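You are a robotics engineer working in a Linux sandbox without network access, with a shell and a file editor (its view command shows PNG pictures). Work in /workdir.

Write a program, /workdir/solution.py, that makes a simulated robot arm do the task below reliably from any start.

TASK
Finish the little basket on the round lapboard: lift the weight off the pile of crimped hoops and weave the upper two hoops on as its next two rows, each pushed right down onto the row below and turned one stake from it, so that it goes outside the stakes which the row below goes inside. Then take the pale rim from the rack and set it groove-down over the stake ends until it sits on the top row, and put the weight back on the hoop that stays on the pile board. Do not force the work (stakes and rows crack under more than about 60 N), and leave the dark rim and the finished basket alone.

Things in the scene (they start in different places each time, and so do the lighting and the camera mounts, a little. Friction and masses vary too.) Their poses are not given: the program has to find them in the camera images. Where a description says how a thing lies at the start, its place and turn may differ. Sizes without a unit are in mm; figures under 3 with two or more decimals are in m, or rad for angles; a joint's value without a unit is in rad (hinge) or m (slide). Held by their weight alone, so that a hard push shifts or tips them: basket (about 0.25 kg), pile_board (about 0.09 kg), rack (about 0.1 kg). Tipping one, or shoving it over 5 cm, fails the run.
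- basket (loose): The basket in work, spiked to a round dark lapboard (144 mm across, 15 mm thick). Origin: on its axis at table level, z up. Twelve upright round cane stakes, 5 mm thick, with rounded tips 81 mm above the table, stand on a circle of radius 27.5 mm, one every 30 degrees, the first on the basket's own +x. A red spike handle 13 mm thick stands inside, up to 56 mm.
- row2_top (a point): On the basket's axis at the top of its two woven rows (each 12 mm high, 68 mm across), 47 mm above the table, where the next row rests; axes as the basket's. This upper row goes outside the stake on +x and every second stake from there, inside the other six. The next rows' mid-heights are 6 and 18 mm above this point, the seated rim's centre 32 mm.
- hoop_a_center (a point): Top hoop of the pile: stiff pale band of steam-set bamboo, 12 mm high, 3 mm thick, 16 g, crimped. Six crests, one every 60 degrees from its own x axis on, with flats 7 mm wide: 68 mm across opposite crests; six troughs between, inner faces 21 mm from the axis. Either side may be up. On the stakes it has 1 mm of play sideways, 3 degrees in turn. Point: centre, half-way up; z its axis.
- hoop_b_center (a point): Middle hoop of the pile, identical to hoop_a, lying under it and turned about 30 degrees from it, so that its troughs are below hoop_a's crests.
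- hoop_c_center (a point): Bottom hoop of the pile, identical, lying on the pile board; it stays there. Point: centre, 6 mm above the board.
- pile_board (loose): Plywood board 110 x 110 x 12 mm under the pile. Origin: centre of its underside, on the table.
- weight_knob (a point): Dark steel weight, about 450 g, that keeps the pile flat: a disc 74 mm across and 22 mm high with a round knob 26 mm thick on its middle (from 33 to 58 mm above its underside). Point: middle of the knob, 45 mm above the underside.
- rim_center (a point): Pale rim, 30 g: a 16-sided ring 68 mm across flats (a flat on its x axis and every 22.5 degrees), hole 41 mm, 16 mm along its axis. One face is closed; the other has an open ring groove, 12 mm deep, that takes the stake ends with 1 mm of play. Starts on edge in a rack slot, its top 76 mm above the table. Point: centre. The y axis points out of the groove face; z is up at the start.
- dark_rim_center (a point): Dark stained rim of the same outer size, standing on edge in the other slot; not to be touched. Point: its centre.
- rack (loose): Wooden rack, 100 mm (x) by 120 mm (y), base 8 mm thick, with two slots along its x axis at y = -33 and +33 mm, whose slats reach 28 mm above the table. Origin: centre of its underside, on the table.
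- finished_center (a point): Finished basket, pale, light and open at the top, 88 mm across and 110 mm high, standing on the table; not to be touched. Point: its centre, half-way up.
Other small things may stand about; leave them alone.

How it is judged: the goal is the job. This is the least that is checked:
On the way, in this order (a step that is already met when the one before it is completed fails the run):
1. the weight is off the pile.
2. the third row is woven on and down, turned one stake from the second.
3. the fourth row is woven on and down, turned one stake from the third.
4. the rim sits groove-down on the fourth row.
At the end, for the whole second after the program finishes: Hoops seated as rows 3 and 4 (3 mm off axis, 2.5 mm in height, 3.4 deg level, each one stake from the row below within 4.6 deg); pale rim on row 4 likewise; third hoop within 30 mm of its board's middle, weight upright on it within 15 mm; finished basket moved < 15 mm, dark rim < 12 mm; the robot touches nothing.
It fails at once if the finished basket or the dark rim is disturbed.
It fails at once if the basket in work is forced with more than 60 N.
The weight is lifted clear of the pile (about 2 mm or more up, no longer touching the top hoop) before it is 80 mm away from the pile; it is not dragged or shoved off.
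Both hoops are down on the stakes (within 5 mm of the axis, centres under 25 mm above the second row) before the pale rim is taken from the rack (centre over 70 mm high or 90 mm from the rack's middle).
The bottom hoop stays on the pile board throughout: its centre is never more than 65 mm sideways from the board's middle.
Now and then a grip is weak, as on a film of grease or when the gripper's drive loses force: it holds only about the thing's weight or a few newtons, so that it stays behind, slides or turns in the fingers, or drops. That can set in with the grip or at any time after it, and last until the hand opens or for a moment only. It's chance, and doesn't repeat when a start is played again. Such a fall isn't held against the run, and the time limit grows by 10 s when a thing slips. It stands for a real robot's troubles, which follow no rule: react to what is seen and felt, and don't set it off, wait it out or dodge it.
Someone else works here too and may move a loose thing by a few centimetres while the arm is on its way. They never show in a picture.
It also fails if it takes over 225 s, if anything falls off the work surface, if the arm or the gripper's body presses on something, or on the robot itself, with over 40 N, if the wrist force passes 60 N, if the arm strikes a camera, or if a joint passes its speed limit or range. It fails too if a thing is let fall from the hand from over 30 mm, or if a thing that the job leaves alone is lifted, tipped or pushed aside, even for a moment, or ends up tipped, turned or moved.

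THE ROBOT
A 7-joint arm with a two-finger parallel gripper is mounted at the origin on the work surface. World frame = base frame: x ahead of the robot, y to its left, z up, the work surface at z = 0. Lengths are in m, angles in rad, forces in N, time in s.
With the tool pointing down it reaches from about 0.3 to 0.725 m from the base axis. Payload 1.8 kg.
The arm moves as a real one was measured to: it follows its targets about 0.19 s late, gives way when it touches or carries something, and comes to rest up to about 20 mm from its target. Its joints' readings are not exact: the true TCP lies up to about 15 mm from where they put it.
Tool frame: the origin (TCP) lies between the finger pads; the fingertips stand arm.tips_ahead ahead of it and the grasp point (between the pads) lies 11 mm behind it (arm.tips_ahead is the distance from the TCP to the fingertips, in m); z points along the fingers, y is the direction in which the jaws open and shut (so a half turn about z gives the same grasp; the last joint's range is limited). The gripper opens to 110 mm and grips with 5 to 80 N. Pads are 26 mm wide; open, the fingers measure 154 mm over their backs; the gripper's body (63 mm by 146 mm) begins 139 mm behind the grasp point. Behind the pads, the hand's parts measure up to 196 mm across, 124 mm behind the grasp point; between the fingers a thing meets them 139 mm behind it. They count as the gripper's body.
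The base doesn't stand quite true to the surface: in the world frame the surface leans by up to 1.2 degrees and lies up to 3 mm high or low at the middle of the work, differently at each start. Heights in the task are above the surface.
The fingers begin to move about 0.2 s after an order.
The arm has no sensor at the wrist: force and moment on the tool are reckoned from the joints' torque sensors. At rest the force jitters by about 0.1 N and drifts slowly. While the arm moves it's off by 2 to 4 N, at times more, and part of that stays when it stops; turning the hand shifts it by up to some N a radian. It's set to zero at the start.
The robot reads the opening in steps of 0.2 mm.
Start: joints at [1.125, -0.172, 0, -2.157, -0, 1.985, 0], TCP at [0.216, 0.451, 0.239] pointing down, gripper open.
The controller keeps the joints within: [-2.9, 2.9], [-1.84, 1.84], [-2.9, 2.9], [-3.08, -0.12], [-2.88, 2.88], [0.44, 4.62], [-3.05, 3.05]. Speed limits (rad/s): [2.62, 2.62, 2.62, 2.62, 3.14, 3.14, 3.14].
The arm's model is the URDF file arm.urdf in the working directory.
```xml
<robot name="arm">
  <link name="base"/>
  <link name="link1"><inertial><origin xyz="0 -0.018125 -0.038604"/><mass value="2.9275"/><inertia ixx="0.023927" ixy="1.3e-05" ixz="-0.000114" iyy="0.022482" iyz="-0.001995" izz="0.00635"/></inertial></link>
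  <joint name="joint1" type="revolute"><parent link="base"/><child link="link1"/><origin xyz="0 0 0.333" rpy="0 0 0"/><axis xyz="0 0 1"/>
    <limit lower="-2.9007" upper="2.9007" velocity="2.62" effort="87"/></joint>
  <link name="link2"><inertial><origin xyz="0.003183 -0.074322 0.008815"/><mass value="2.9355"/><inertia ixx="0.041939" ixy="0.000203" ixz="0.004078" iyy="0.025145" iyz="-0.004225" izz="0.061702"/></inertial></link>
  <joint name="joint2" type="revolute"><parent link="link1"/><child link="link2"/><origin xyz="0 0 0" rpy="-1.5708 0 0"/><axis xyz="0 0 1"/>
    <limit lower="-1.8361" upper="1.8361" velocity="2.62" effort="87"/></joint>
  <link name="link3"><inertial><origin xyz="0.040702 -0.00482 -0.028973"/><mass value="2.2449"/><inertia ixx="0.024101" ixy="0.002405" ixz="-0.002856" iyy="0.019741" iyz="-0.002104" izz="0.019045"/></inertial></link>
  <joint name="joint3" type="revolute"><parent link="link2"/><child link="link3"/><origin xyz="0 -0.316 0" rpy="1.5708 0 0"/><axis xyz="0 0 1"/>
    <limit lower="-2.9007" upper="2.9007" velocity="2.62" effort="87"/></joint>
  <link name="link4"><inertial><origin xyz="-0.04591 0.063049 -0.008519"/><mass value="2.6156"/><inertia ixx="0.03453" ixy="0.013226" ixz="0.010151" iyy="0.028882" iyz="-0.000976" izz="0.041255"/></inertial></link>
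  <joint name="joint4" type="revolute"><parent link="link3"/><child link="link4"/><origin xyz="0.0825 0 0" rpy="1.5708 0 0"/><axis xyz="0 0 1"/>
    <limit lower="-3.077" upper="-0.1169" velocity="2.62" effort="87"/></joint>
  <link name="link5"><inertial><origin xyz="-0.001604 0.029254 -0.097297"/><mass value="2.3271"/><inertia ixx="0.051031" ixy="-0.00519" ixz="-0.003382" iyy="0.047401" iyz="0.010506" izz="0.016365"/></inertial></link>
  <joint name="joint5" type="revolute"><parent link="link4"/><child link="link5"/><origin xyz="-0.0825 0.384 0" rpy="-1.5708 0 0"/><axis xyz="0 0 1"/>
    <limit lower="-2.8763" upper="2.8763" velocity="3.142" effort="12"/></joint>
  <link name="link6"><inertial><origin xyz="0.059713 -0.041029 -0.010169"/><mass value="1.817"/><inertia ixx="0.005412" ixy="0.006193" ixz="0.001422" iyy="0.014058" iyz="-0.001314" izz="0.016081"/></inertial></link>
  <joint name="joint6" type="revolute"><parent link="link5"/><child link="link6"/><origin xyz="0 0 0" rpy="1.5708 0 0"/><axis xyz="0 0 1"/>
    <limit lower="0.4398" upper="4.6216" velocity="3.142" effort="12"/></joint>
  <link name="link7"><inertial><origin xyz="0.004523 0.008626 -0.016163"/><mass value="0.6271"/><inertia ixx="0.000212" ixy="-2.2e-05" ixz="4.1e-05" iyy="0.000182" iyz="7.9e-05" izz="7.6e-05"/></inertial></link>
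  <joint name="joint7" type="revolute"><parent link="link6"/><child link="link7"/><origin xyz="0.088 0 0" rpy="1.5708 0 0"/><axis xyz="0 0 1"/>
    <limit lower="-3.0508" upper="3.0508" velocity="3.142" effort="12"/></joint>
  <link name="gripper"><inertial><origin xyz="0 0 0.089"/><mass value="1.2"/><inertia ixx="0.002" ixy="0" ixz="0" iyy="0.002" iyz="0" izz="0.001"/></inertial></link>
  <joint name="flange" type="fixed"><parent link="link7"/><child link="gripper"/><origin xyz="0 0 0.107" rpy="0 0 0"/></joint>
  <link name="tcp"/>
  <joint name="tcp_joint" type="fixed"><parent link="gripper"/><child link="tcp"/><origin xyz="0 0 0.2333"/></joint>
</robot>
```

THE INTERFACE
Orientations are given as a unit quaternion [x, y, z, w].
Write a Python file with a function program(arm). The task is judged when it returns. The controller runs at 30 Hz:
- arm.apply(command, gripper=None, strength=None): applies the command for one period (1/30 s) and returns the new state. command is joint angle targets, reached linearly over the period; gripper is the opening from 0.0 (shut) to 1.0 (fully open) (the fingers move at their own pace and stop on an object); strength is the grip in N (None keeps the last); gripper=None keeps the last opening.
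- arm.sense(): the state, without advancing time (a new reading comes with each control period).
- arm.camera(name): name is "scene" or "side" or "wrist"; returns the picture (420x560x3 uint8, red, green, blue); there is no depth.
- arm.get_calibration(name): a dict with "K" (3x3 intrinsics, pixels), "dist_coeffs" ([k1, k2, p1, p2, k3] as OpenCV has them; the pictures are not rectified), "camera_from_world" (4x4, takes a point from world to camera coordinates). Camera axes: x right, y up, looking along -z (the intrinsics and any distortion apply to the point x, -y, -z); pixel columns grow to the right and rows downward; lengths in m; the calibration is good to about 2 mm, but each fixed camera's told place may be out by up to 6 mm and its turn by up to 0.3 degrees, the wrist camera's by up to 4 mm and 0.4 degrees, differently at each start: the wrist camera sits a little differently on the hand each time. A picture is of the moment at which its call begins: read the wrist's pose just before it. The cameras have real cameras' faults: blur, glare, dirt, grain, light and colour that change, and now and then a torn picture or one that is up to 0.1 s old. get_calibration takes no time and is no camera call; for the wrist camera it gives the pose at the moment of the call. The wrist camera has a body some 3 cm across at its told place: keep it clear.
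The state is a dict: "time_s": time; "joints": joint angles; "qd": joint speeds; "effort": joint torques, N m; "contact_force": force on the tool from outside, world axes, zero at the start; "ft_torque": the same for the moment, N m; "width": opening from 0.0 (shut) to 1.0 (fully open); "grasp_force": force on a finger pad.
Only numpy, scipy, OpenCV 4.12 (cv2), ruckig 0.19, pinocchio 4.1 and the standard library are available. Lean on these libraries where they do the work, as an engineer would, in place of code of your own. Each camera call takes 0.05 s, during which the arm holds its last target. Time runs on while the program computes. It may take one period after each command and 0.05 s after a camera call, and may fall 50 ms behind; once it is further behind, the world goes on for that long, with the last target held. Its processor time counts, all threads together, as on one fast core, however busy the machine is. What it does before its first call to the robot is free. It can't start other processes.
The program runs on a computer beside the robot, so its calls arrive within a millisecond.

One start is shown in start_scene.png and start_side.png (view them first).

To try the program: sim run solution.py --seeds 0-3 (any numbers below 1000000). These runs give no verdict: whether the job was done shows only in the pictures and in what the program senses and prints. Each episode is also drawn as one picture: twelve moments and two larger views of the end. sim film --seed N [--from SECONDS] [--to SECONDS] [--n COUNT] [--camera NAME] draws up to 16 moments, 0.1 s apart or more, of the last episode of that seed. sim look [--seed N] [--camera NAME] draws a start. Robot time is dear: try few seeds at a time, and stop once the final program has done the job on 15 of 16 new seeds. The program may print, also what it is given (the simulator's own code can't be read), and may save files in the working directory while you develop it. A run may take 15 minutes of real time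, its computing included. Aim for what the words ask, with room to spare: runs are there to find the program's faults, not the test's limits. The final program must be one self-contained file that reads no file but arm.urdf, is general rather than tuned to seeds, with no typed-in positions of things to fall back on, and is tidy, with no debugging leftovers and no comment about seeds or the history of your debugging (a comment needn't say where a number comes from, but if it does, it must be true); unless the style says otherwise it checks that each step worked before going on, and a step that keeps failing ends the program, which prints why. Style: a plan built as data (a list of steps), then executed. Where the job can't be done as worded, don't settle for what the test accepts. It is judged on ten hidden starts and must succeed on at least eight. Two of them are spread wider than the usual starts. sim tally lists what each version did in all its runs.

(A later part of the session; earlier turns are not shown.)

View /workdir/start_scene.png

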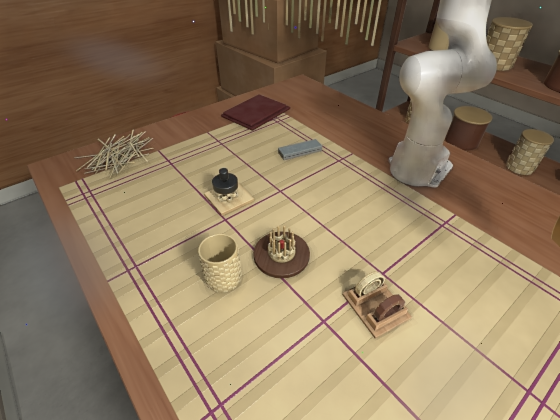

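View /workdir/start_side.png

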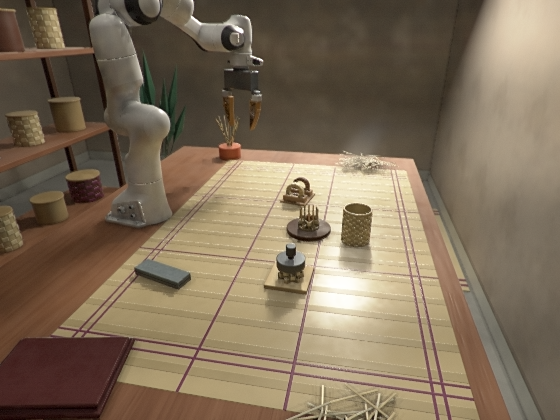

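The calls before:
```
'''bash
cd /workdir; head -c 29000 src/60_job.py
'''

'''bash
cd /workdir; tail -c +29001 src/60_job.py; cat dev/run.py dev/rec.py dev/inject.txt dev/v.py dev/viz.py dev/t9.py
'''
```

```text

# --------------------------------------------------------------------------- the job

FLIP = np.diag([1.0, -1.0, -1.0])
TURNED_OVER = pose(rotation=np.diag([-1.0, 1.0, -1.0]))
RIM_IN_RACK = pose((0, 0.033, 0), turn((1, 0, 0), np.pi / 2))
HOOP_TURNS = np.arange(-30, 30, 6) * DEG
RING_RADIUS, RING_OPENING = 0.034, 0.094
HALF_HEIGHT = {"hoop": 0.006, "rim": 0.008}

# How far each thing reaches sideways from its origin, and up from it.
EXTENTS = {"basket": (0.075, 0.006), "pile": (0.08, 0.006), "rack": (0.08, 0.034), "finished": (0.06, 0.07),
           "weight": (0.04, 0.013), "rim": (0.04, 0.02), "hoop": (0.04, 0.02)}


def ring_shape(name):
    return hoop_shape() if name == "hoop" else rim_shape(False)


def depth_below(name, T):
    """How far the lowest point of a hoop or the rim is below its centre."""
    return RING_RADIUS * np.sin(tilt_of(T)) + HALF_HEIGHT[name] * abs(T[2, 2])


def distance_to_run(point, a, b):
    run = b[:2] - a[:2]
    share = np.clip((point[:2] - a[:2]) @ run / (run @ run + 1e-9), 0, 1)
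    return apart(point, a[:2] + share * run)


def shows_groove(view, rim):
    """Whether the face of the rim that is towards the camera has the groove."""
    side = np.sign((view.camera[:3, 3] - rim[:3, 3]) @ rim[:3, 2])
    top = np.arctan2(rim[2, 1], rim[2, 0])
    spread = 180 if abs(rim[2, 2]) > 0.7 else 105
    radii, angles = np.meshgrid(np.arange(19.5, 36), top + np.arange(-spread, spread, 7.5) * DEG)
    points = np.dstack([radii * np.cos(angles), radii * np.sin(angles), np.full_like(radii, 8 * side)]) * MM
    light = np.log(view.sample(carry(rim, points)).mean(2) + 10).mean(0)
    groove = light[7:10].mean()
    contrast = min(light[1:5].max(), light[12:16].max()) - groove
    inner_lip = light[2:5].max() - max(light[0], groove)
    print('   groove', view.index, round(contrast, 2), round(inner_lip, 2), ((light - groove) * 100).round().astype(int), file=LOG)  #DEV
    return contrast > 0.1 and inner_lip > 0.02


class Job:
    def __init__(self, arm, kinematics):
        self.robot = Robot(arm, kinematics)
        self.survey = None
        self.at = {}                # the last known pose of each thing; "pile" is its top hoop
        self.level = np.eye(3)      # the lean of the table
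        self.held = None            # the name of the thing in the hand
        self.grip = None            # its pose in the tool frame
        self.rows, self.piled, self.racked = 2, 3, True
        self.weight_fell = False
        self.groove = None          # the direction in which the racked rim's groove opens
        self.jams = 0               # how often the held part has stuck on the stakes
        self.placing_yaw = 0.0

    # ---- places and moves

    @property
    def normal(self):
        return self.level[:, 2]

    def flat(self, position, yaw=0.0):
        return pose(position, self.level @ turn(UP, yaw))

    def down(self, position, yaw=None, period=None, lean=0.0):
        """The tool square to the table, or leant to point towards `yaw`.  Of the turns that
        differ by `period` it has the one that is easiest on the wrist."""
        easy = np.arctan2(position[1], position[0]) / 2
        yaw = easy if yaw is None else easy + wrap(yaw - easy, period) if period else yaw
        return pose(position, self.level @ turn(UP, yaw) @ turn((0, 1, 0), -lean) @ FLIP)

    def table_height(self, spot):
        """Where the arm will find the table, judged from the things measured nearby."""
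        heights = {"basket": STAKE_TIPS, "rack": RACKED_RIM, "pile": 0.006 + 0.012 * self.piled}
        known = [(self.at[name][:3, 3], height) for name, height in heights.items() if name in self.at]
        return np.average([point[2] - height for point, height in known],
                          weights=[(apart(spot, point) + 0.02) ** -2 for point, _ in known])

    def obstacles(self, but=None):
        """(centre, radius, top) of everything that is not in the hand."""
        return [(T[:3, 3], EXTENTS[name][0], T[2, 3] + EXTENTS[name][1])
                for name, T in self.at.items() if name not in (self.held, but)]

    def rise(self, height, speed=0.3):
        self.robot.move(shifted(self.robot.aim, height * self.normal), speed=speed, within=0.01)

    def travel(self, goal, **how):
        self.robot.move(*self.route(goal), **how)

    def route(self, goal):
        """Up, across and down to the goal, no higher than the things on the way need."""
        start = self.robot.aim
        if self.held == "weight":
            hang, width = 0.05, 0.055
        else:
            hang, width = 0.01 + (depth_below(self.held, start @ self.grip) - 0.004 if self.held else 0), 0.08
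        height = max([top + hang + 0.018 for centre, radius, top in self.obstacles()
                      if distance_to_run(centre, start[:3, 3], goal[:3, 3]) < radius + width]
                     + [self.table_height(goal[:3, 3]) + hang + 0.045])
        corners = [shifted(T, (height - T[2, 3]) * UP) for T in (start, goal) if T[2, 3] < height - 3 * MM]
        return corners + [goal]

    def free_spots(self, near, clearance):
        """Bare places within easy reach; first those that are near and not behind anything."""
        x, y, bare = (grid[::4, ::4] for grid in (self.survey.x, self.survey.y, self.survey.bare))
        free = (bare > clearance - 0.015) & (np.abs(np.hypot(x, y) - 0.5) < 0.14) & (x > 0.28) & (np.abs(y) < 0.42)
        for centre, radius, _ in self.obstacles():
            free &= np.hypot(x - centre[0], y - centre[1]) > radius + clearance
        here = self.robot.aim[:3, 3]
        others = [(centre, radius) for centre, radius, _ in self.obstacles() if apart(centre, here) > 0.02]

        def cost(spot):
            return apart(spot, near) + sum(max(0, min(radius + 0.04, apart(centre, here))
                                               - distance_to_run(centre, here, spot)) for centre, radius in others) * 4

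        return [np.r_[spot, self.table_height(spot)] for spot in sorted(np.c_[x[free], y[free]], key=cost)]

    def room_for(self, tool):
        """Whether a leaning hand, its camera and the wrist stay clear of everything."""
        for back, aside, half_width, half_depth in ((0.04, 0, 0.06, 0.015), (0.08, 0, 0.075, 0.015),
                                                    (0.14, 0, 0.1, 0.03), (0.21, 0, 0.08, 0.03),
                                                    (0.21, 0.08, 0.03, 0.025), (0.28, 0, 0.06, 0.06),
                                                    (0.35, 0, 0.08, 0.08)):
            point = carry(tool, np.array([aside, 0, -back]))
            underside = point[2] - half_depth
            room = self.survey.room_at(point)
            if np.hypot(*point[:2]) < 0.27 or point[0] < 0.1 or abs(point[1]) > 0.54:
                return False
            clutter = room < half_width and all(apart(point, c) > r + half_width + 0.04 for c, r, _ in self.obstacles())
            if clutter and underside < self.table_height(point) + 0.06:
                return False
            if any(apart(point, centre) < radius + half_width + 0.01 and underside < top + 0.025
                   for centre, radius, top in self.obstacles("rim")):
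                return False
        return True

    # ---- measuring

    def measure_basket(self, view):
        """Its place from the lapboard; then, from the top row, which stakes that goes outside."""
        shape, known = basket_shape(self.rows), self.at["basket"]
        T = search(view, shape, [known], 0.075)[0][1]
        match, T = search(view, shape, [T], 0.01)[0]
        if match < 0.3:
            raise StepFailed("the basket is not where it was")
        T = Matcher(view, [Body(shape, T, doubt(8, 6, 0.5, 0))], 6, 2.0).refine([T], 3).poses[0]
        core = Matcher(view, [Body(shape, T)], focus=[self.core(T)])
        tries = [turned(T, angle) for angle in np.arange(-30, 30, 5) * DEG]
        misfits = [core.misfit([U]) for U in tries]
        T = fit(view, [Body(shape, tries[np.argmin(misfits)], doubt(8, 6, 1, 5))]).poses[0]
        odds = core.misfit([turned(T, 30 * DEG)]) - core.misfit([T])
        print('   basket', view.index, self.rows, round(match, 2), P(T), 'odds', round(odds, 3), file=LOG)  #DEV
        if odds < 0.03 and abs(wrap(yaw_of(T) - yaw_of(known), 60 * DEG)) > 25 * DEG or odds < -0.03:
            T = turned(T, 30 * DEG)
        self.at["basket"] = T
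        return T

    @staticmethod
    def core(basket):
        """The rows and stakes, as a part of the picture to attend to."""
        return Body(hoop_shape(3), basket @ upright((0, 0, -0.006)))

    def measure_pile(self, view):
        tries = [turned(self.at["pile"], angle) for angle in HOOP_TURNS]
        self.at["pile"] = locate(view, hoop_shape(self.piled), tries, 0.075, doubt(8, 4, 0, 5), "board")
        return self.at["pile"]

    def measure_board(self, view, guess, turns):
        view = view.without(self.core(self.at["pile"]).shape.corners(guess @ upright((0, 0, 0.03))))
        return locate(view, board_shape(), [turned(guess, angle) for angle in turns], 0.06, doubt(8, 0, 0, 5), least=0.1)

    def measure_weight(self, view):
        guess = self.at["weight"]
        if not self.weight_fell:
            return locate(view, weight_shape(), [guess], 0.075, doubt(8, 8, 0, 0), least=0.3)
        base = self.table_height(guess[:3, 3]) + 0.045
        tries = [self.flat((*guess[:2, 3], base + height)) for height in (0, 0.012, 0.024, 0.048)]
        T = locate(view, weight_shape(), tries, 0.12, doubt(8, 12, 0, 0), least=0.3)
        if T[2, 3] > base + 0.004:
            T = fit(view, [Body(weight_shape(), T, doubt(10, 8, 10, 0))]).poses[0]
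        return T

    def measure_rack(self, view, turns=np.arange(-24, 25, 8) * DEG, rises=(0,)):
        tries = [turned(shifted(self.at["rack"], rise * UP), angle) for rise in rises for angle in turns]
        T = locate(view, rack_shape(), tries, 0.07, doubt(8, 8, 0, 5), least=0.15)
        crowns = np.array([[(x, y, 0.031) for x in np.linspace(-0.012, 0.012, 7)] for y in (0.033, -0.033)])
        pale, dark = view.sample(carry(T, crowns)).mean(1)
        self.at["rack"] = T if pale[1] ** 2 / pale[0] > dark[1] ** 2 / dark[0] else turned(T, np.pi)
        return self.at["rack"]

    def scenery(self, view):
        """The known things in this view, fitted to it."""
        shapes = {"basket": basket_shape(self.rows), "pile": hoop_shape(self.piled),
                  "rack": rack_shape(self.racked), "weight": weight_shape()}
        bodies = []
        for name, shape in shapes.items():
            if view.shows(self.at[name][:3, 3]):
                try:
                    T = search(view, shape, [self.at[name]], 0.008, ground="board" if name == "pile" else "mat")[0][1]
                    T = Matcher(view, [Body(shape, T, doubt(2, 1, 0, 1))]).refine([T], 3).poses[0]
                except StepFailed:
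                    continue
                bodies.append(Body(shape, T))
        return bodies

    def on_bare_table(self, name, T):
        return all(apart(T[:3, 3], centre) > radius + 0.025 for centre, radius, _ in self.obstacles(name))

    def best_ring(self, view, name, tries, reach):
        """The likeliest place of a loose hoop or rim, as (score, pose), from lists of poses to try."""
        shape = ring_shape(name)
        finds = sorted((find for poses in tries for find in search(view, shape, poses, reach)), key=lambda f: -f[0])
        rivals = []
        for match, T in finds:
            if len(rivals) < 4 and match > finds[0][0] - 0.1 and all(
                    apart(T[:3, 3], U[:3, 3]) > 0.012 or abs(T[:3, 2] @ U[:3, 2]) < 0.95 for U in rivals):
                rivals.append(T)
        scored = []
        for T in rivals:
            sigma = doubt(5, 8, 8, 6 if name == "hoop" or tilt_of(T) > 20 * DEG else 0)
            if self.on_bare_table(name, T):
                if tilt_of(T) < 45 * DEG:
                    T, sigma = self.flat(T[:3, 3], yaw_of(T)), sigma * (1, 1, 0, 0, 0, 1)
                height = self.table_height(T[:3, 3]) + depth_below(name, T)
                T, sigma = pose(view.on_level(view.project(T[:3, 3]), height), T[:3, :3]), sigma * (1, 1, 0.3, 1, 1, 1)
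            try:
                found = fit(view, [Body(shape, search(view, shape, [T], 0.006)[0][1], sigma)])
            except StepFailed:
                continue
            match = search(view, shape, found.poses, 0.002)[0][0]
            T = found.poses[0]
            lowest = self.table_height(T[:3, 3]) + depth_below(name, T)
            T = pose(view.on_level(view.project(T[:3, 3]), max(T[2, 3], lowest)), T[:3, :3])
            print('     ring', view.index, round(match, 2), round(found.misfit, 2), P(T), P(found.poses[0]), file=LOG)  #DEV
            scored.append((match + 1 - found.misfit, T))
        return max(scored, key=lambda item: item[0], default=(0, None))

    def find_ring(self, name):
        """Look for a hoop or the rim that was laid down or has fallen, first where it was last."""
        last = self.at[name][:3, 3]
        turns = HOOP_TURNS[::2] if name == "hoop" else [0]
        around = [last + 0.13 * heading(angle) for angle in np.arange(6) * 60 * DEG]
        best = (0, None)
        for spot in [last] + around + [self.at[thing][:3, 3] for thing in ("pile", "rack", "basket")]:
            table = self.table_height(spot)
            tool = self.down((*spot[:2], table + 0.14))
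            tool = shifted(tool, -0.06 * tool[:3, 0])
            if not 0.3 < np.hypot(*tool[:2, 3]) < 0.7:
                continue
            self.travel(tool, within=0.01)
            view = self.robot.look()
            view = painted_out(view, self.scenery(view))
            tops = [top - table for centre, radius, top in self.obstacles(name) if apart(centre, spot) < radius + 0.12]
            heights = table + HALF_HEIGHT[name] + np.arange(0, min(max(tops, default=0), STAKE_TIPS) + 0.01, 0.02)
            level = [[self.flat((*spot[:2], z), angle) for angle in turns] for z in heights]
            best = max(best, self.best_ring(view, name, level, 0.11), key=lambda item: item[0])
            if best[0] < 1.0 or not self.on_bare_table(name, best[1]):
                tilted = [[nudged(self.flat((*spot[:2], z), angle), np.r_[0, 0, 0, tilt * DEG * heading(way)])
                           for angle in turns[::2] for way in np.arange(0, 180 if tilt == 90 else 360, 30) * DEG]
                          for tilt in ((25, 50, 90) if tops else (90,)) for z in heights[1::2] if tilt < 90 or z < table + 0.04
                          ] if tops else []
                tilted.append([nudged(self.flat((*spot[:2], table + RING_RADIUS)), np.r_[0, 0, 0, np.pi / 2 * heading(way)])
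                               for way in np.arange(0, 180, 15) * DEG])
                best = max(best, self.best_ring(view, name, tilted, 0.11), key=lambda item: item[0])
            if best[0] > 0.75:
                self.at[name] = best[1]
                return best[1]
        raise StepFailed(f"the {name} is nowhere to be seen")

    def measure_ring(self, view, name):
        """A closer look at a loose hoop or rim; the rim's z axis is put on its closed side."""
        guess, raw = self.at[name], view
        view = painted_out(view, self.scenery(view))
        score, T = self.best_ring(view, name, [[turned(guess, a) for a in (HOOP_TURNS if name == "hoop" else [0])]], 0.05)
        if score < 0.6:
            raise StepFailed(f"the {name} is not where it was")
        if (view.camera[:3, 3] - T[:3, 3]) @ T[:3, 2] < 0:
            T = T @ TURNED_OVER
        return T @ TURNED_OVER if name == "rim" and shows_groove(raw, T) else T

    def is_seated(self, view, name, benefit=0.0):
        """Whether the part looks more like seated than like lying on the stakes' tips or missing."""
        bare = basket_shape(self.rows)
        done = basket_shape(self.rows + 1) if name == "hoop" else basket_shape(4, True)
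        T = search(view, done, [self.at["basket"]], 0.02)[0][1]
        sigma, core, misfits = doubt(3, 2, 0.5, 3 if name == "hoop" else 0), [self.core(T)], []
        for bodies in ([Body(done, T, sigma)], [Body(bare, T, sigma)],
                       [Body(bare, T, sigma), Body(ring_shape(name), self.on_stakes(T, HALF_HEIGHT[name]), doubt(1.5, 0, 0, 0))]):
            misfits.append(Matcher(view, bodies, focus=core).misfit(fit(view, bodies).poses))
        print('   seated', view.index, np.round(misfits, 2), file=LOG)  #DEV
        return misfits[0] < min(*misfits[1:], 0.42) + benefit

    # ---- taking and leaving

    def approach(self, name, measure, tool_for, above):
        """Hover over a thing until a look from there confirms its place.  `measure(view)` gives
        its pose, `tool_for(pose)` that of the tool; `above` lifts the fingertips clear of it."""
        robot = self.robot
        robot.opening = robot.OPENING
        for _ in range(5):
            hover = shifted(tool_for(self.at[name]), above * self.normal)
            (robot.move if apart(hover[:3, 3], robot.aim[:3, 3]) < 0.015 else self.travel)(hover)
            self.at[name] = measure(robot.look())
            off = difference(shifted(tool_for(self.at[name]), above * self.normal), robot.tool)
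            if np.linalg.norm(off * [1, 1, 0.5, 0.02, 0.02, 0.02]) < 6 * MM:
                return self.at[name]
        raise StepFailed(f"the {name} does not stay in one place")

    def grasp(self, name, T, tool, above, opening, widths, strength, to_table=False):
        """Come down from `above` to the tool pose and shut the fingers on the thing at T.
        With `to_table`, that pose is taken to be 2 mm above where the fingertips touch."""
        robot = self.robot
        robot.opening = opening
        robot.move(shifted(tool, (above - 0.008) * self.normal), within=MM)
        way = tool[:3, 3] - robot.aim[:3, 3] - to_table * 0.022 * self.normal
        if robot.push(way, 3.5, 0.025 if to_table else 0.04):
            short = (robot.tool[:3, 3] - tool[:3, 3]) @ self.normal
            print('   short', round(short * 1e3, 1), file=LOG)  #DEV
            robot.relax(2 * MM)
            if short > (0.011 if to_table else 0.007):
                self.rise(above)
                raise StepFailed(f"the fingers met something on the way down to the {name}")
            T = shifted(T, to_table * (short + 2 * MM) * self.normal)
        robot.wait(0.1)
        robot.set_fingers(0, strength)
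        print('   grasp', name, round(robot.width * 1e3, 1), round(robot.state['time_s'], 1), P(np.linalg.inv(robot.tool) @ T), file=LOG)  #DEV
        if not widths[0] < robot.width < widths[1]:
            robot.set_fingers(opening)
            self.rise(above)
            raise StepFailed(f"the fingers did not shut on the {name}")
        self.held, robot.held_width, robot.last_held = name, robot.width, robot.tool
        self.grip = np.linalg.inv(robot.tool) @ T
        self.grip[1, 3] = 0
        self.at[name], self.jams = T, 0

    def holding_at(self, T):
        """The tool's pose for the held thing to be at T."""
        return T @ np.linalg.inv(self.grip)

    def release(self, opening, rise):
        robot = self.robot
        self.at[self.held], self.held = robot.tool @ self.grip, None
        robot.servo.load, robot.held_width = 0.0, None
        robot.relax()
        robot.set_fingers(opening)
        self.rise(rise)
        robot.opening = robot.OPENING

    def set_down(self, force, opening):
        """Lower the held thing until it rests on something, and let go."""
        if not self.robot.push(-0.07 * self.normal, force, 0.035):
            raise StepFailed(f"the {self.held} found nothing to rest on")
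        self.release(opening, 0.05)

    def after_slip(self):
        """Note where the thing was last held, and get the hand out of the way."""
        name, self.held = self.held, None
        self.at[name] = self.robot.last_held @ self.grip
        self.weight_fell |= name == "weight"
        self.robot.wait(0.4)
        self.rise(0.04)
        self.robot.set_fingers(self.robot.OPENING)

    def take_weight(self):
        def tool_for(T):
            tool = self.down(T[:3, 3] - 0.004 * T[:3, 2])
            return nudged(tool, np.r_[0, 0, 0, np.cross(self.normal, T[:3, 2])])

        if self.weight_fell:
            spot = self.at["weight"][:3, 3]
            self.travel(self.down((*spot[:2], self.table_height(spot) + 0.16)), within=0.01)
            self.at["weight"] = self.measure_weight(self.robot.look())
        T = self.approach("weight", self.measure_weight, tool_for, 0.043)
        if "pile" not in self.at:
            self.at["pile"] = shifted(T, -0.051 * self.normal)
        self.grasp("weight", T, tool_for(T), 0.043, 0.07, (0.015, 0.028), 60)
        self.robot.servo.load, self.weight_fell = 4.4, False
        self.rise(0.032, speed=0.12)

    def take_loose(self, name):
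        """Pick up a hoop or the rim wherever it lies.  True if it is held fit to go on the stakes."""
        robot, others = self.robot, self.obstacles(name)

        def is_level(T):
            return abs(T[:3, 2] @ self.normal) > np.cos(14 * DEG)

        def room_for_fingers(tool):
            tips = [carry(tool, np.array([0, side * RING_OPENING / 2, 0])) for side in (-1, 1)]
            return min([0.02] + [apart(tip, centre) - radius for tip in tips for centre, radius, top in others
                                 if top > tip[2] - 0.02])

        def tool_for(T):
            if not is_level(T):
                return self.down(T[:3, 3], np.arctan2(T[1, 2], T[0, 2]), np.pi)
            centre = T[:3, 3] + (0.01 - HALF_HEIGHT[name]) * self.normal
            first = yaw_of(self.down(centre, yaw_of(T) + 30 * DEG if name == "hoop" else None, 60 * DEG))
            tools = [self.down(centre, first + angle * DEG) for angle in (0, 60, -60)]
            return max(tools, key=lambda tool: round(room_for_fingers(tool), 2))

        above = depth_below(name, self.at[name]) + 0.026
        T = self.approach(name, lambda view: self.measure_ring(view, name), tool_for, above)
        tool, to_table = tool_for(T), is_level(T) and self.on_bare_table(name, T)
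        if name == "rim" and T[2, 2] < 0 and to_table:
            tool = self.leaning_grasp(tool, above)
        self.grasp(name, T, tool, above, RING_OPENING, (0.05, 0.071), 25, to_table)
        self.rise(0.03, speed=0.15)
        return is_level(T) and T[2, 2] > 0 and (name == "rim" or robot.width > 0.06)

    def leaning_grasp(self, upright_tool, above):
        """A grasp on the rim lying groove-up, from which it can be stood on edge."""
        for angle in (0, 30, -30, 60, -60, 90, -90, 120, -120):
            tool = self.down(upright_tool[:3, 3] + 0.005 * UP, yaw_of(upright_tool) + angle * DEG, lean=-30 * DEG)
            if self.room_for(tool) and self.robot.has_reach([shifted(tool, above * UP), shifted(tool, -0.025 * UP)]):
                self.robot.move(shifted(tool, above * UP))
                return tool
        return upright_tool

    def lay_down(self):
        """Leave the held hoop or rim on a bare place, leaning the hand to turn its top side up."""
        robot, name = self.robot, self.held
        top = self.grip[:3, 2] * (-1 if name == "hoop" and self.grip[2, 2] > 0 else 1)
        needed = np.arctan2(top[0], -top[2])
        lean = np.clip(needed, -60 * DEG, 60 * DEG) if 30 * DEG < abs(needed) < 165 * DEG else 0.0
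        for spot in self.free_spots(robot.aim[:3, 3], 0.085)[::2]:
            radial = np.arctan2(spot[1], spot[0])
            yaws = radial + np.array([-120, -100, -80, -60, 60, 80, 100, 120] if lean else [0]) * DEG
            for yaw in sorted(yaws, key=lambda a: abs(wrap(a - yaw_of(robot.aim), 2 * np.pi))):
                tool = self.down(spot, yaw, lean=lean)
                tool = shifted(tool, depth_below(name, tool @ self.grip) * UP)
                if lean and not self.room_for(tool):
                    continue
                above, low = self.down(spot + 0.09 * UP, yaw), shifted(tool, 0.024 * UP)
                if robot.has_reach(self.route(above) + [low, shifted(tool, -0.02 * UP)]):
                    print('   lay', spot * 1e3, round(yaw / DEG), round(lean / DEG), file=LOG)  #DEV
                    robot.move(*self.route(above), low, within=4 * MM)
                    self.set_down(3, 0.1)
                    robot.move(self.down(spot + 0.11 * UP, yaw), within=0.05)
                    return
        raise StepFailed(f"there is no room to lay the {name} down")

    def fell_into_place(self, name):
        """Whether the part looks seated from both sides of the basket."""
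        tool = self.down(self.at["basket"][:3, 3] + 0.05 * UP)
        for aside in (0, -0.07):
            self.travel(shifted(tool, aside * (tool[:3, 0] + tool[:3, 1])), within=5 * MM)
            if not self.is_seated(self.robot.look(), name):
                return False
        return True

    def fetch(self, name):
        """Get a loose hoop or rim into the hand, level and the right way up.
        False if it turns out to be seated on the basket already."""
        for _ in range(5):
            if apart(self.at[name][:3, 3], self.at["basket"][:3, 3]) < 0.04 and self.fell_into_place(name):
                return False
            self.find_ring(name)
            if self.take_loose(name):
                return True
            self.lay_down()
        raise StepFailed(f"the {name} will not lie the right way up")

    # ---- onto the stakes

    def on_stakes(self, basket, height, sixths=0):
        """The pose of the next row's centre, `height` above the stakes' tips."""
        return basket @ upright((0, 0, height), (self.rows + 1 + 2 * sixths) * 30 * DEG)

    def over_stakes(self, gap):
        """The tool's pose for the held part to be in line with the stakes, `gap` above them."""
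        basket, height = self.at["basket"], HALF_HEIGHT[self.held] + gap
        tool = self.holding_at(self.on_stakes(basket, height))
        sixths = round(wrap(self.placing_yaw - yaw_of(tool), 2 * np.pi) / (60 * DEG))
        return self.holding_at(self.on_stakes(basket, height, sixths))

    def fit_with_basket(self, view, basket_doubt, held_doubt):
        tool = self.robot.tool
        held_doubt = held_doubt * (1, 1, 1, 1, 1, self.held == "hoop")
        found = fit(view, [Body(basket_shape(self.rows), self.at["basket"], basket_doubt),
                           Body(ring_shape(self.held), tool @ self.grip, held_doubt)])
        self.at["basket"], self.grip = found.poses[0], np.linalg.inv(tool) @ found.poses[1]
        print('   both', view.index, P(found.poses[0]), P(self.grip), 'rel', P(np.linalg.inv(found.poses[0]) @ found.poses[1]), round(found.misfit, 2), file=LOG)  #DEV

    def follow_slip(self, view):
        """Find out whether the held part has slid or tipped between the fingers."""
        shape, tool = ring_shape(self.held), self.robot.tool
        basket, held = Body(basket_shape(self.rows), self.at["basket"]), tool @ self.grip
        tries = [nudged(held, np.r_[slide * tool[:3, 2], tip * DEG * tool[:3, 1]])
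                 for slide in (0, 0.004, 0.008) for tip in (0, -12, 12, -24, 24, -40, 40)]
        matcher = Matcher(view, [basket, Body(shape, held)], focus=[Body(shape, T) for T in tries])
        misfits = np.array([matcher.misfit([basket.pose, T]) for T in tries])
        print('   slip?', misfits.argmin(), round(misfits[0], 2), round(misfits.min(), 2), file=LOG)  #DEV
        if misfits.min() > misfits[0] - 0.06:
            return False
        self.grip = np.linalg.inv(tool) @ tries[misfits.argmin()]
        return True

    def line_up(self):
        """Bring the held part into line with the stakes, just above their tips."""
        robot, shape = self.robot, ring_shape(self.held)
        self.placing_yaw = yaw_of(self.down(self.at["basket"][:3, 3]))
        for _ in range(3):
            tool = self.over_stakes(0.02)
            self.placing_yaw = yaw_of(tool)
            self.travel(shifted(tool, -0.068 * self.flat((0, 0, 0), yaw_of(tool))[:3, 0]))
            view = robot.look()
            self.measure_basket(view.without(shape.corners(robot.tool @ self.grip)))
            shifted_in_hand = self.follow_slip(view) or self.jams
            self.fit_with_basket(view, doubt(1, 1, 0.3, 1), doubt(3, 3, 3, 2) if shifted_in_hand else doubt(3, 0.8, 1, 2))
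            if self.grip[2, 2] > -np.cos(18 * DEG):
                self.lay_down()
                raise StepFailed("it tipped between the fingers")
            for _ in range(4):
                robot.move(self.over_stakes(0.007), within=0.5 * MM)
                view = robot.look()
                seen = search(view.without(shape.corners(robot.tool @ self.grip)), basket_shape(self.rows),
                              [self.at["basket"]], 0.06)[0][1]
                if apart(seen[:3, 3], self.at["basket"][:3, 3]) > 6 * MM:
                    self.at["basket"] = seen
                    break
                self.
```

```text
fit_with_basket(view, doubt(2, 0.7, 0.2, 0.5), doubt(1, 0.6, 0.7, 1))
                off = difference(robot.tool, self.over_stakes(0.007))
                if np.hypot(*off[:2]) < 1.6 * MM and abs(off[5]) < 2 * DEG:
                    return robot.move(self.over_stakes(0.004), within=0.35 * MM)
        raise StepFailed(f"the {self.held} cannot be brought into line with the stakes")

    def put_on_stakes(self, name):
        """Slide the held part down the stakes, feel that it sits on the top row, and look."""
        robot = self.robot
        if self.jams >= 2:
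            self.lay_down()
            raise StepFailed(f"the {name} needs a new grip")
        self.line_up()
        seat = 0.012 * self.rows - 0.058 + HALF_HEIGHT[name]
        print('   start', P(np.linalg.inv(self.at["basket"]) @ robot.tool @ self.grip), file=LOG)  #DEV
        robot.push(-(HALF_HEIGHT[name] + 0.004 - seat + 0.028) * self.at["basket"][:3, 2], 8, 0.022)
        high = (np.linalg.inv(self.at["basket"]) @ robot.tool @ self.grip)[2, 3] - seat
        print('   end', P(np.linalg.inv(self.at["basket"]) @ robot.tool @ self.grip), 'high', round(high * 1e3, 1), round(robot.state['time_s'], 1), file=LOG)  #DEV
        if high > 5.2 * MM:
            self.jams += 1
            robot.relax()
            self.rise(0.02 - seat - high + HALF_HEIGHT[name], speed=0.05)
            raise StepFailed(f"the {name} stuck {high / MM:.0f} mm too high")
        self.release(RING_OPENING, 0.05 - seat)
        robot.wait(0.2)
        if not self.is_seated(robot.look(), name, benefit=0.03):
            raise StepFailed(f"the {name} does not look seated")

    # ---- the steps

    def look_around(self):
        robot = self.robot
        if not self.at:
            self.survey = Survey([robot.look(name) for name in ("scene", "side")])
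            self.at = dict(zip(("weight", "basket", "rack", "finished"), self.survey.find_all()))
        tool = self.down(self.at["basket"][:3, 3] + 0.07 * UP)
        self.travel(shifted(tool, -0.05 * tool[:3, 0]))
        if not robot.find_mount(robot.look()):
            robot.move(turned(robot.aim, 25 * DEG))
            if not robot.find_mount(robot.look()):
                print("the fingers are not clear in the wrist camera; its told place is used")
        print('   mount', (robot.mount - np.linalg.inv(robot.tool) @ robot.told_camera('wrist'))[:3, 3] * 1e3, file=LOG)  #DEV
        self.measure_basket(robot.look())
        self.travel(self.down(self.at["basket"][:3, 3] + 0.04 * UP))
        T = self.measure_basket(robot.look())
        self.level = turned(T, -yaw_of(T))[:3, :3]
        for name in ("weight", "rack"):
            self.at[name] = self.flat(self.at[name][:3, 3], yaw_of(self.at[name]))

    def weight_off(self):
        if self.held is None:
            self.take_weight()
        pile, basket = self.at["pile"][:3, 3], self.at["basket"][:3, 3]
        spots = self.free_spots(pile + 0.3 * (pile - basket) - (0.04, 0, 0), 0.085)
        if not spots:
            raise StepFailed("there is no room for the weight")
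        yaw = yaw_of(self.robot.aim @ self.grip)
        self.travel(self.holding_at(self.flat(spots[0] + 0.073 * UP, yaw)), speed=0.2)
        self.set_down(6.5, 0.08)
        self.at["weight"] = self.flat(spots[0] + 0.045 * UP)

    def weave(self, row):
        if "hoop" not in self.at:
            def tool_for(T):
                return self.down(T[:3, 3], yaw_of(T) + 30 * DEG, 60 * DEG)

            T = self.approach("pile", self.measure_pile, tool_for, 0.032)
            self.grasp("hoop", T, tool_for(T), 0.032, RING_OPENING, (0.059, 0.07), 25)
            self.piled, self.at["pile"] = self.piled - 1, T @ upright((0, 0, -0.012), 30 * DEG)
            self.rise(0.025)
        if self.held or self.fetch("hoop"):
            self.put_on_stakes("hoop")
        self.rows = row
        del self.at["hoop"]

    def find_groove(self):
        """Look at the racked rim from the side to see which of its faces is open."""
        robot, rack = self.robot, self.at["rack"]
        self.travel(self.down(rack[:3, 3] + 0.085 * UP, yaw_of(rack), np.pi), within=5 * MM)
        turns = np.r_[np.arange(-30, 31, 10), np.arange(150, 211, 10)] * DEG
        rack = self.measure_rack(robot.look(), turns, (-0.007, 0.007))
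        rim = rack @ RIM_IN_RACK
        inward = rim[:3, 2] * np.sign(rim[:3, 2] @ (self.at["basket"] - rim)[:3, 3])
        tool = self.down(rim[:3, 3] + 0.21 * inward + 0.1 * UP, yaw_of(rack), np.pi)
        self.travel(shifted(tool, -0.06 * tool[:3, 0]), within=5 * MM)
        view = robot.look()
        rim = locate(view, rack_shape(), [rack], 0.012, doubt(4, 3, 0, 2), least=0.1) @ RIM_IN_RACK
        self.groove = inward if shows_groove(view, rim) else -inward

    def rim_from_rack(self):
        robot = self.robot

        def rim_in(rack):
            T = rack @ RIM_IN_RACK
            return T @ TURNED_OVER if T[:3, 2] @ self.groove > 0 else T

        def tool_for(T):
            """With the camera on the closed side, if the wrist turns that far."""
            yaw = np.arctan2(T[1, 2], T[0, 2])
            if abs(wrap(yaw - np.arctan2(T[1, 3], T[0, 3]), 2 * np.pi)) > 158 * DEG:
                yaw += np.pi
            return self.down(T[:3, 3], yaw)

        if self.groove is None:
            self.find_groove()
        if self.held is None and not self.racked:
            self.travel(self.down(self.at["rack"][:3, 3] + 0.085 * UP, yaw_of(self.at["rack"]), np.pi))
            view = robot.look()
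            T = locate(view, rack_shape(False), [self.at["rack"]], 0.012, doubt(4, 3, 0, 2), least=0.1)
            slot = [Body(rim_shape(), rim_in(T))]
            full, empty = (Matcher(view, [Body(rack_shape(pale), T)], focus=slot).misfit([T]) for pale in (True, False))
            print('   slot', round(full, 2), round(empty, 2), file=LOG)  #DEV
            if full > empty - 0.15:
                return
            self.racked = True
        if self.held is None:
            self.at["rim"] = rim_in(self.at["rack"])
            T = self.approach("rim", lambda view: rim_in(self.measure_rack(view)), tool_for, 0.056)
            self.grasp("rim", T, tool_for(T), 0.056, RING_OPENING, (0.059, 0.07), 30)
            self.racked = False
            self.rise(0.035, speed=0.1)
        self.lay_down()

    def rim_on(self):
        if self.held and self.grip[2, 2] > -0.9:
            self.lay_down()
        if self.held or self.fetch("rim"):
            self.put_on_stakes("rim")
        del self.at["rim"]

    def weight_back(self):
        robot = self.robot
        if self.held is None:
            self.take_weight()

        def over_hoop():
            tool = self.down(self.at["pile"][:3, 3])
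            return self.holding_at(self.flat(self.at["pile"][:3, 3] + 0.079 * UP, yaw_of(tool @ self.grip)))

        def look():
            return robot.look().without(weight_shape().corners(robot.tool @ self.grip))

        for _ in range(2):
            tool = over_hoop()
            self.travel(shifted(tool, -0.075 * self.flat((0, 0, 0), yaw_of(tool))[:3, 0]), speed=0.2)
            view = look()
            hoop = self.measure_pile(view)
            board = self.measure_board(view, shifted(hoop, -0.006 * UP), np.arange(0, 90, 10) * DEG)
            robot.move(over_hoop(), speed=0.15, within=MM)
            if apart(self.measure_board(look(), board, [0])[:3, 3], board[:3, 3]) < 0.01:
                break
        self.set_down(6.5, 0.08)
        self.at["weight"] = self.flat(hoop[:3, 3] + 0.051 * UP)
        view = robot.look()
        weight = self.at["weight"] = self.measure_weight(view)
        moved = self.measure_board(view.without(weight_shape().corners(weight)), board, [0])[:3, 3] - board[:3, 3]
        off = weight[:3, 3] - hoop[:3, 3] - moved * (np.linalg.norm(moved) > 0.008) - 0.051 * self.normal
        print('   final', off * 1e3, moved * 1e3, (hoop - board)[:2, 3] * 1e3, file=LOG)  #DEV
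        if np.hypot(*off[:2]) > 0.012 or abs(off[2]) > 0.01:
            self.weight_fell = True
            raise StepFailed("the weight is not on the middle of the hoop")


Step = namedtuple("Step", "name action arguments", defaults=[()])

PLAN = [
    Step("find the things", Job.look_around),
    Step("lift the weight off the pile", Job.weight_off),
    Step("weave the third row", Job.weave, (3,)),
    Step("weave the fourth row", Job.weave, (4,)),
    Step("take the pale rim from the rack and lay it down", Job.rim_from_rack),
    Step("set the rim on the stakes", Job.rim_on),
    Step("put the weight back", Job.weight_back),
]
TRIES = 6


def carry_out(job, step):
    for _ in range(TRIES):
        try:
            if job.held and job.robot.held_width is None:
                job.after_slip()
            step.action(job, *step.arguments)
            return True
        except StepFailed as why:
            print(f"{job.robot.state['time_s']:5.1f} s  {step.name}: {why}")
            print(f"{job.robot.state['time_s']:5.1f} s  {step.name}: {why}", file=LOG)  #DEV
    return False


def program(arm):
    job = Job(arm, Kinematics())
    for step in PLAN:
        if not carry_out(job, step):
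            print(f"giving up after {TRIES} tries: {step.name}")
            return
        print(f"{job.robot.state['time_s']:5.1f} s  done: {step.name}")
exec(open('/workdir/dev/rec.py').read())
import os
JOB=[];_init=Job.__init__
def init(self,*a): _init(self,*a);JOB.append(self)
Job.__init__=init
_prog=program
def inspect():
    j=JOB[-1];r=j.robot
    if j.held or r.state['time_s']>212:return
    B=j.at['basket'][:3,3];j.travel(j.down(B+.1*UP),within=.02)
    for yaw in (80,-80):
        y=np.arctan2(B[1],B[0])+yaw*DEG;T=j.down(B+.07*UP-.03*heading(y),y,lean=-40*DEG)
        T=j.down(B+.075*UP,y,lean=-35*DEG);T=shifted(T,-.04*T[:3,0])
        if r.has_reach([T]): r.move(T);r.look();return
def main(arm):
    plan=eval(open('/workdir/dev/inject.txt').read())
    name='r%05d'%(int(abs(arm.get_calibration('scene')['camera_from_world'][0][3])*1e7)%100000)
    plan=dict(plan.get(name,{}));drop=[None];count={}
    _grasp=Job.grasp
    def grasp(self,n,*a,**k):
        _grasp(self,n,*a,**k);count[n]=count.get(n,0)+1
        d=plan.get((n,count[n]));drop[0]=None if d is None else (self.robot.state['time_s']+d,self.robot.width)
    Job.grasp=grasp
    class Proxy:
        def __getattr__(s,a):return getattr(arm,a)
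        def apply(s,c,g,f):
            t=JOB[-1].robot.state['time_s']
            if drop[0] and drop[0][0]<t<drop[0][0]+.4: g=(drop[0][1]+.014)/.11
            return arm.apply(c,g,f)
    _prog(Proxy() if plan else arm);inspect()
program=recorded(main)
"""Development wrapper: runs the sources and records states, views and fits."""
import glob,pickle,traceback,time
exec(compile(''.join(open(f).read() for f in sorted(glob.glob('/workdir/src/*.py'))),'all','exec'))
np.set_printoptions(precision=2,suppress=True,linewidth=170)
import io
LOG=io.StringIO()
REC={'log':[],'views':[],'fits':[]}
def P(T): return np.r_[T[:3,3]*1e3,T[:2,2]/DEG,yaw_of(T)/DEG]
_look,_tick,_refine,_program=Robot.look,Robot.tick,Matcher.refine,globals().get('program')
def look(self,name='wrist'):
    v=_look(self,name);v.index=len(REC['views'])
    REC['views'].append(dict(name=name,t=self.state['time_s'],image=v.image.astype(np.uint8),K=v.K,camera=v.camera,clear=v.clear.copy(),tool=self.tool,width=self.width,blur=v.blur));return v
def tick(self,*a,**k):
    try: _tick(self,*a,**k)
    finally: REC['log'].append((self.wanted,self.servo.sent[-1],self.state,self.servo.bias.copy(),self.servo.friction.copy()))
def refine(self,poses,*a,**k):
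    f=_refine(self,poses,*a,**k);REC['fits'].append(dict(view=getattr(self.view,'index',-1),bodies=[(b.shape.key,b.pose,b.doubt) for b in self.bodies],poses=f.poses,misfit=f.misfit,blur=self.extra_blur));return f
Robot.look,Robot.tick,Matcher.refine=look,tick,refine
def _wrap(n):
    fn=globals()[n]
    def g(*a,**k):
        s=fn(*a,**k);s.key=(n,a,k);return s
    globals()[n]=g
for n in [n for n in globals() if n.endswith('_shape')]:_wrap(n)
def recorded(fn):
    def program(arm):
        name='r%05d'%(int(abs(arm.get_calibration('scene')['camera_from_world'][0][3])*1e7)%100000)
        try: fn(arm)
        except Exception: print(traceback.format_exc())
        print('saved',name);open(f'/workdir/dev/data/{name}.txt','w').write(LOG.getvalue());pickle.dump(REC,open(f'/workdir/dev/data/{name}.pkl','wb'))
    return program
{'r49568':{('hoop',1):1.6,('hoop',2):3.6,('hoop',4):0.3},
 'r78967':{('weight',1):1.2,('hoop',1):6.3,('rim',1):2.3},
 'r17086':{('hoop',1):5.0,('rim',2):3.5,('weight',2):4.0},
 'r07703':{('hoop',1):0.9,('rim',1):3.5,('rim',3):6.0}}
exec(open('dev/viz.py').read())
import sys
R,V=load(sys.argv[1]);ids=eval(sys.argv[2]);last={f['view']:f for f in R['fits']}
full=[]
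for i in ids:
    im=V[i].image[...,::-1].astype(np.uint8).copy();cv2.putText(im,f'{i} t={V[i].t:.1f}',(5,20),0,.6,(255,0,0),2);full.append(im)
cv2.imwrite('m.png',grid(full,3))
S=[show(Matcher(V[i],bodies(last[i])),last[i]['poses'],340) for i in ids if i in last]
if S:cv2.imwrite('m2.png',np.vstack(S))
if len(sys.argv)>3: trace(R,*eval(sys.argv[3]))
import os
os.environ['OMP_NUM_THREADS']=os.environ['OPENBLAS_NUM_THREADS']='1'
import pickle,numpy as np,cv2,time,glob
np.set_printoptions(precision=2,suppress=True,linewidth=170)
for f in sorted(glob.glob('/workdir/src/*.py')): exec(compile(open(f).read(),f,'exec'))
import sys
LOG=sys.stdout
for _n in [n for n in globals() if n.endswith('_shape')]:
    def _w(fn=globals()[_n],n=_n):
        def g(*a,**k):
            s=fn(*a,**k);s.key=(n,a,k);return s
        return g
    globals()[_n]=_w()
def mkview(img,cal,blur=1.2):
    K=np.array(cal['K']);im=cv2.undistort(img,K,np.array(cal['dist_coeffs'])).astype(np.float32)
    return View(im,K,np.linalg.inv(cal['camera_from_world'])@np.diag([1,-1,-1,1.]),blur)
def show(m,poses,S=480):
    sh=m.draw(poses);b=m.render(sh);c=m.regress(b,m.picture,np.ones(len(b),'f'))
    w,h=m.size;x,y=m.corner;f=S/max(w,h)
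    def im(v):
        o=np.zeros((w*h,3),'f');o[m.inside]=v;return (o.reshape(h,w,3)*1.6+128)
    raw=m.view.image[y:y+h,x:x+w];raw=(raw-raw.min())*255/np.ptp(raw)
    T=[cv2.resize(np.clip(i,0,255).astype(np.uint8)[...,::-1],None,fx=f,fy=f,interpolation=cv2.INTER_CUBIC) for i in (raw,im(m.picture),im(b@c),im(m.picture-b@c))]
    return np.hstack([np.pad(t[:S,:S],((0,max(0,S-t.shape[0])),(0,max(0,S-t.shape[1])),(0,0))) for t in T])
def P(T): return np.r_[T[:3,3]*1e3,T[:2,2]/DEG,yaw_of(T)/DEG]
def load(n):
    R=pickle.load(open(f'/workdir/dev/data/{n}.pkl','rb'));V=[]
    for i,d in enumerate(R['views']):
        v=View(d['image'].astype('f'),d['K'],d['camera'],d['blur']);v.clear=d['clear'];v.tool=d['tool'];v.t=d['t'];v.index=i;v.width=d['width'];V.append(v)
    return R,V
def bodies(f): return [Body(globals()[k[0]](*k[1],**k[2]),T,d) for k,T,d in f['bodies']]
def crop(v,f=3,box=(130,310,175,375)):
    c=v.image[box[0]:box[1],box[2]:box[3],::-1].astype(np.uint8);c=cv2.resize(c,None,fx=f,fy=f,interpolation=cv2.INTER_CUBIC);cv2.putText(c,f'{v.index} t={v.t:.1f}',(5,20),0,.6,(255,0,0),2);return c
def grid(T,n): T=T+[0*T[0]]*(-len(T)%n);return np.vstack([np.hstack(T[i:i+n]) for i in range(0,len(T),n)])
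def trace(R,t0,t1,step=2):
    k=Kinematics()
    for w,c,s,b,f in R['log'][::step]:
        if t0<=s['time_s']<=t1: print(round(s['time_s'],2),k.tool(s['joints'])[:3,3]*1e3,difference(k.tool(w),k.tool(s['joints']))/doubt(1,1,1,1),s['contact_force'],round(s['width']*110,1),round(s['grasp_force'],1))
exec(open('dev/viz.py').read())
import io;LOG=io.StringIO()
kin=Kinematics();tiles=[]
class A:
    tips_ahead=.008
    def sense(s):return dict(d['s'])
    def get_calibration(s,n):return d[n][0]
def move(r,*g,speed=.3,within=0):
    js=r.plan_path(g,speed)
    if js is None: raise StepFailed('reach')
    r.wanted=js[-1];r.state['joints']=js[-1];r.Q.append(js[-1])
Robot.move=move;Job.set_down=lambda s,*a:None
for s in range(int(sys.argv[1]),int(sys.argv[2])):
    d=pickle.load(open(f'dev/data/s{s}.pkl','rb'));j=Job(A(),kin);r=j.robot;r.Q=[]
    j.survey=S=Survey([mkview(np.mean(d[c][1],0).astype(np.uint8),d[c][0],.7) for c in ('scene','side')])
    j.at=dict(zip(("weight","basket","rack","finished"),S.find_all()));j.at['pile']=shifted(j.at['weight'],-.051*UP)
    im=S.flatten(S.views[0],.01).astype(np.uint8)[...,::-1].copy();im[S.bare==0]//=2;px=lambda p:(int((p[0]-.16)/.004),int((p[1]+.56)/.004))
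    for c,rad,_ in j.obstacles():cv2.circle(im,px(c),int(rad/.004),(255,255,255))
    try:
        j.travel(j.down(j.at['weight'][:3,3]));j.held='weight';j.grip=np.linalg.inv(r.tool)@j.at['weight'];j.weight_off();j.held=None;cv2.circle(im,px(j.at['weight'][:3,3]),9,(255,0,0),2)
        j.piled=1;j.at['pile']=shifted(j.at['pile'],-.024*UP);out=[]
        for gs in (1,-1):
            T=j.at['rack']@RIM_IN_RACK;T=T@TURNED_OVER if T[1,2]*gs>0 else T;yaw=np.arctan2(T[1,2],T[0,2])
            if abs(wrap(yaw-np.arctan2(T[1,3],T[0,3]),2*np.pi))>158*DEG:yaw+=np.pi
            j.held=None;j.travel(j.down(T[:3,3],yaw));j.held='rim';j.at['rim']=T;j.grip=np.linalg.inv(r.tool)@T;j.rise(.035);t=time.time();j.lay_down()
            L=kin.tool(r.Q[-2]);out+=[r.Q[-2],round(time.time()-t,1),round(L[2,0],1)];cv2.line(im,px(L[:3,3]),px(L[:3,3]-.34*L[:3,2]),(0,0,255) if gs>0 else (0,160,0),2);cv2.circle(im,px(L[:3,3]),9,(0,0,255) if gs>0 else (0,160,0),1)
        print(s,*out)
    except StepFailed as e:print(s,'FAIL',e)
    tiles.append(cv2.resize(im[::-1],None,fx=1.2,fy=1.2))
cv2.imwrite('m.png',grid(tiles,8))
```

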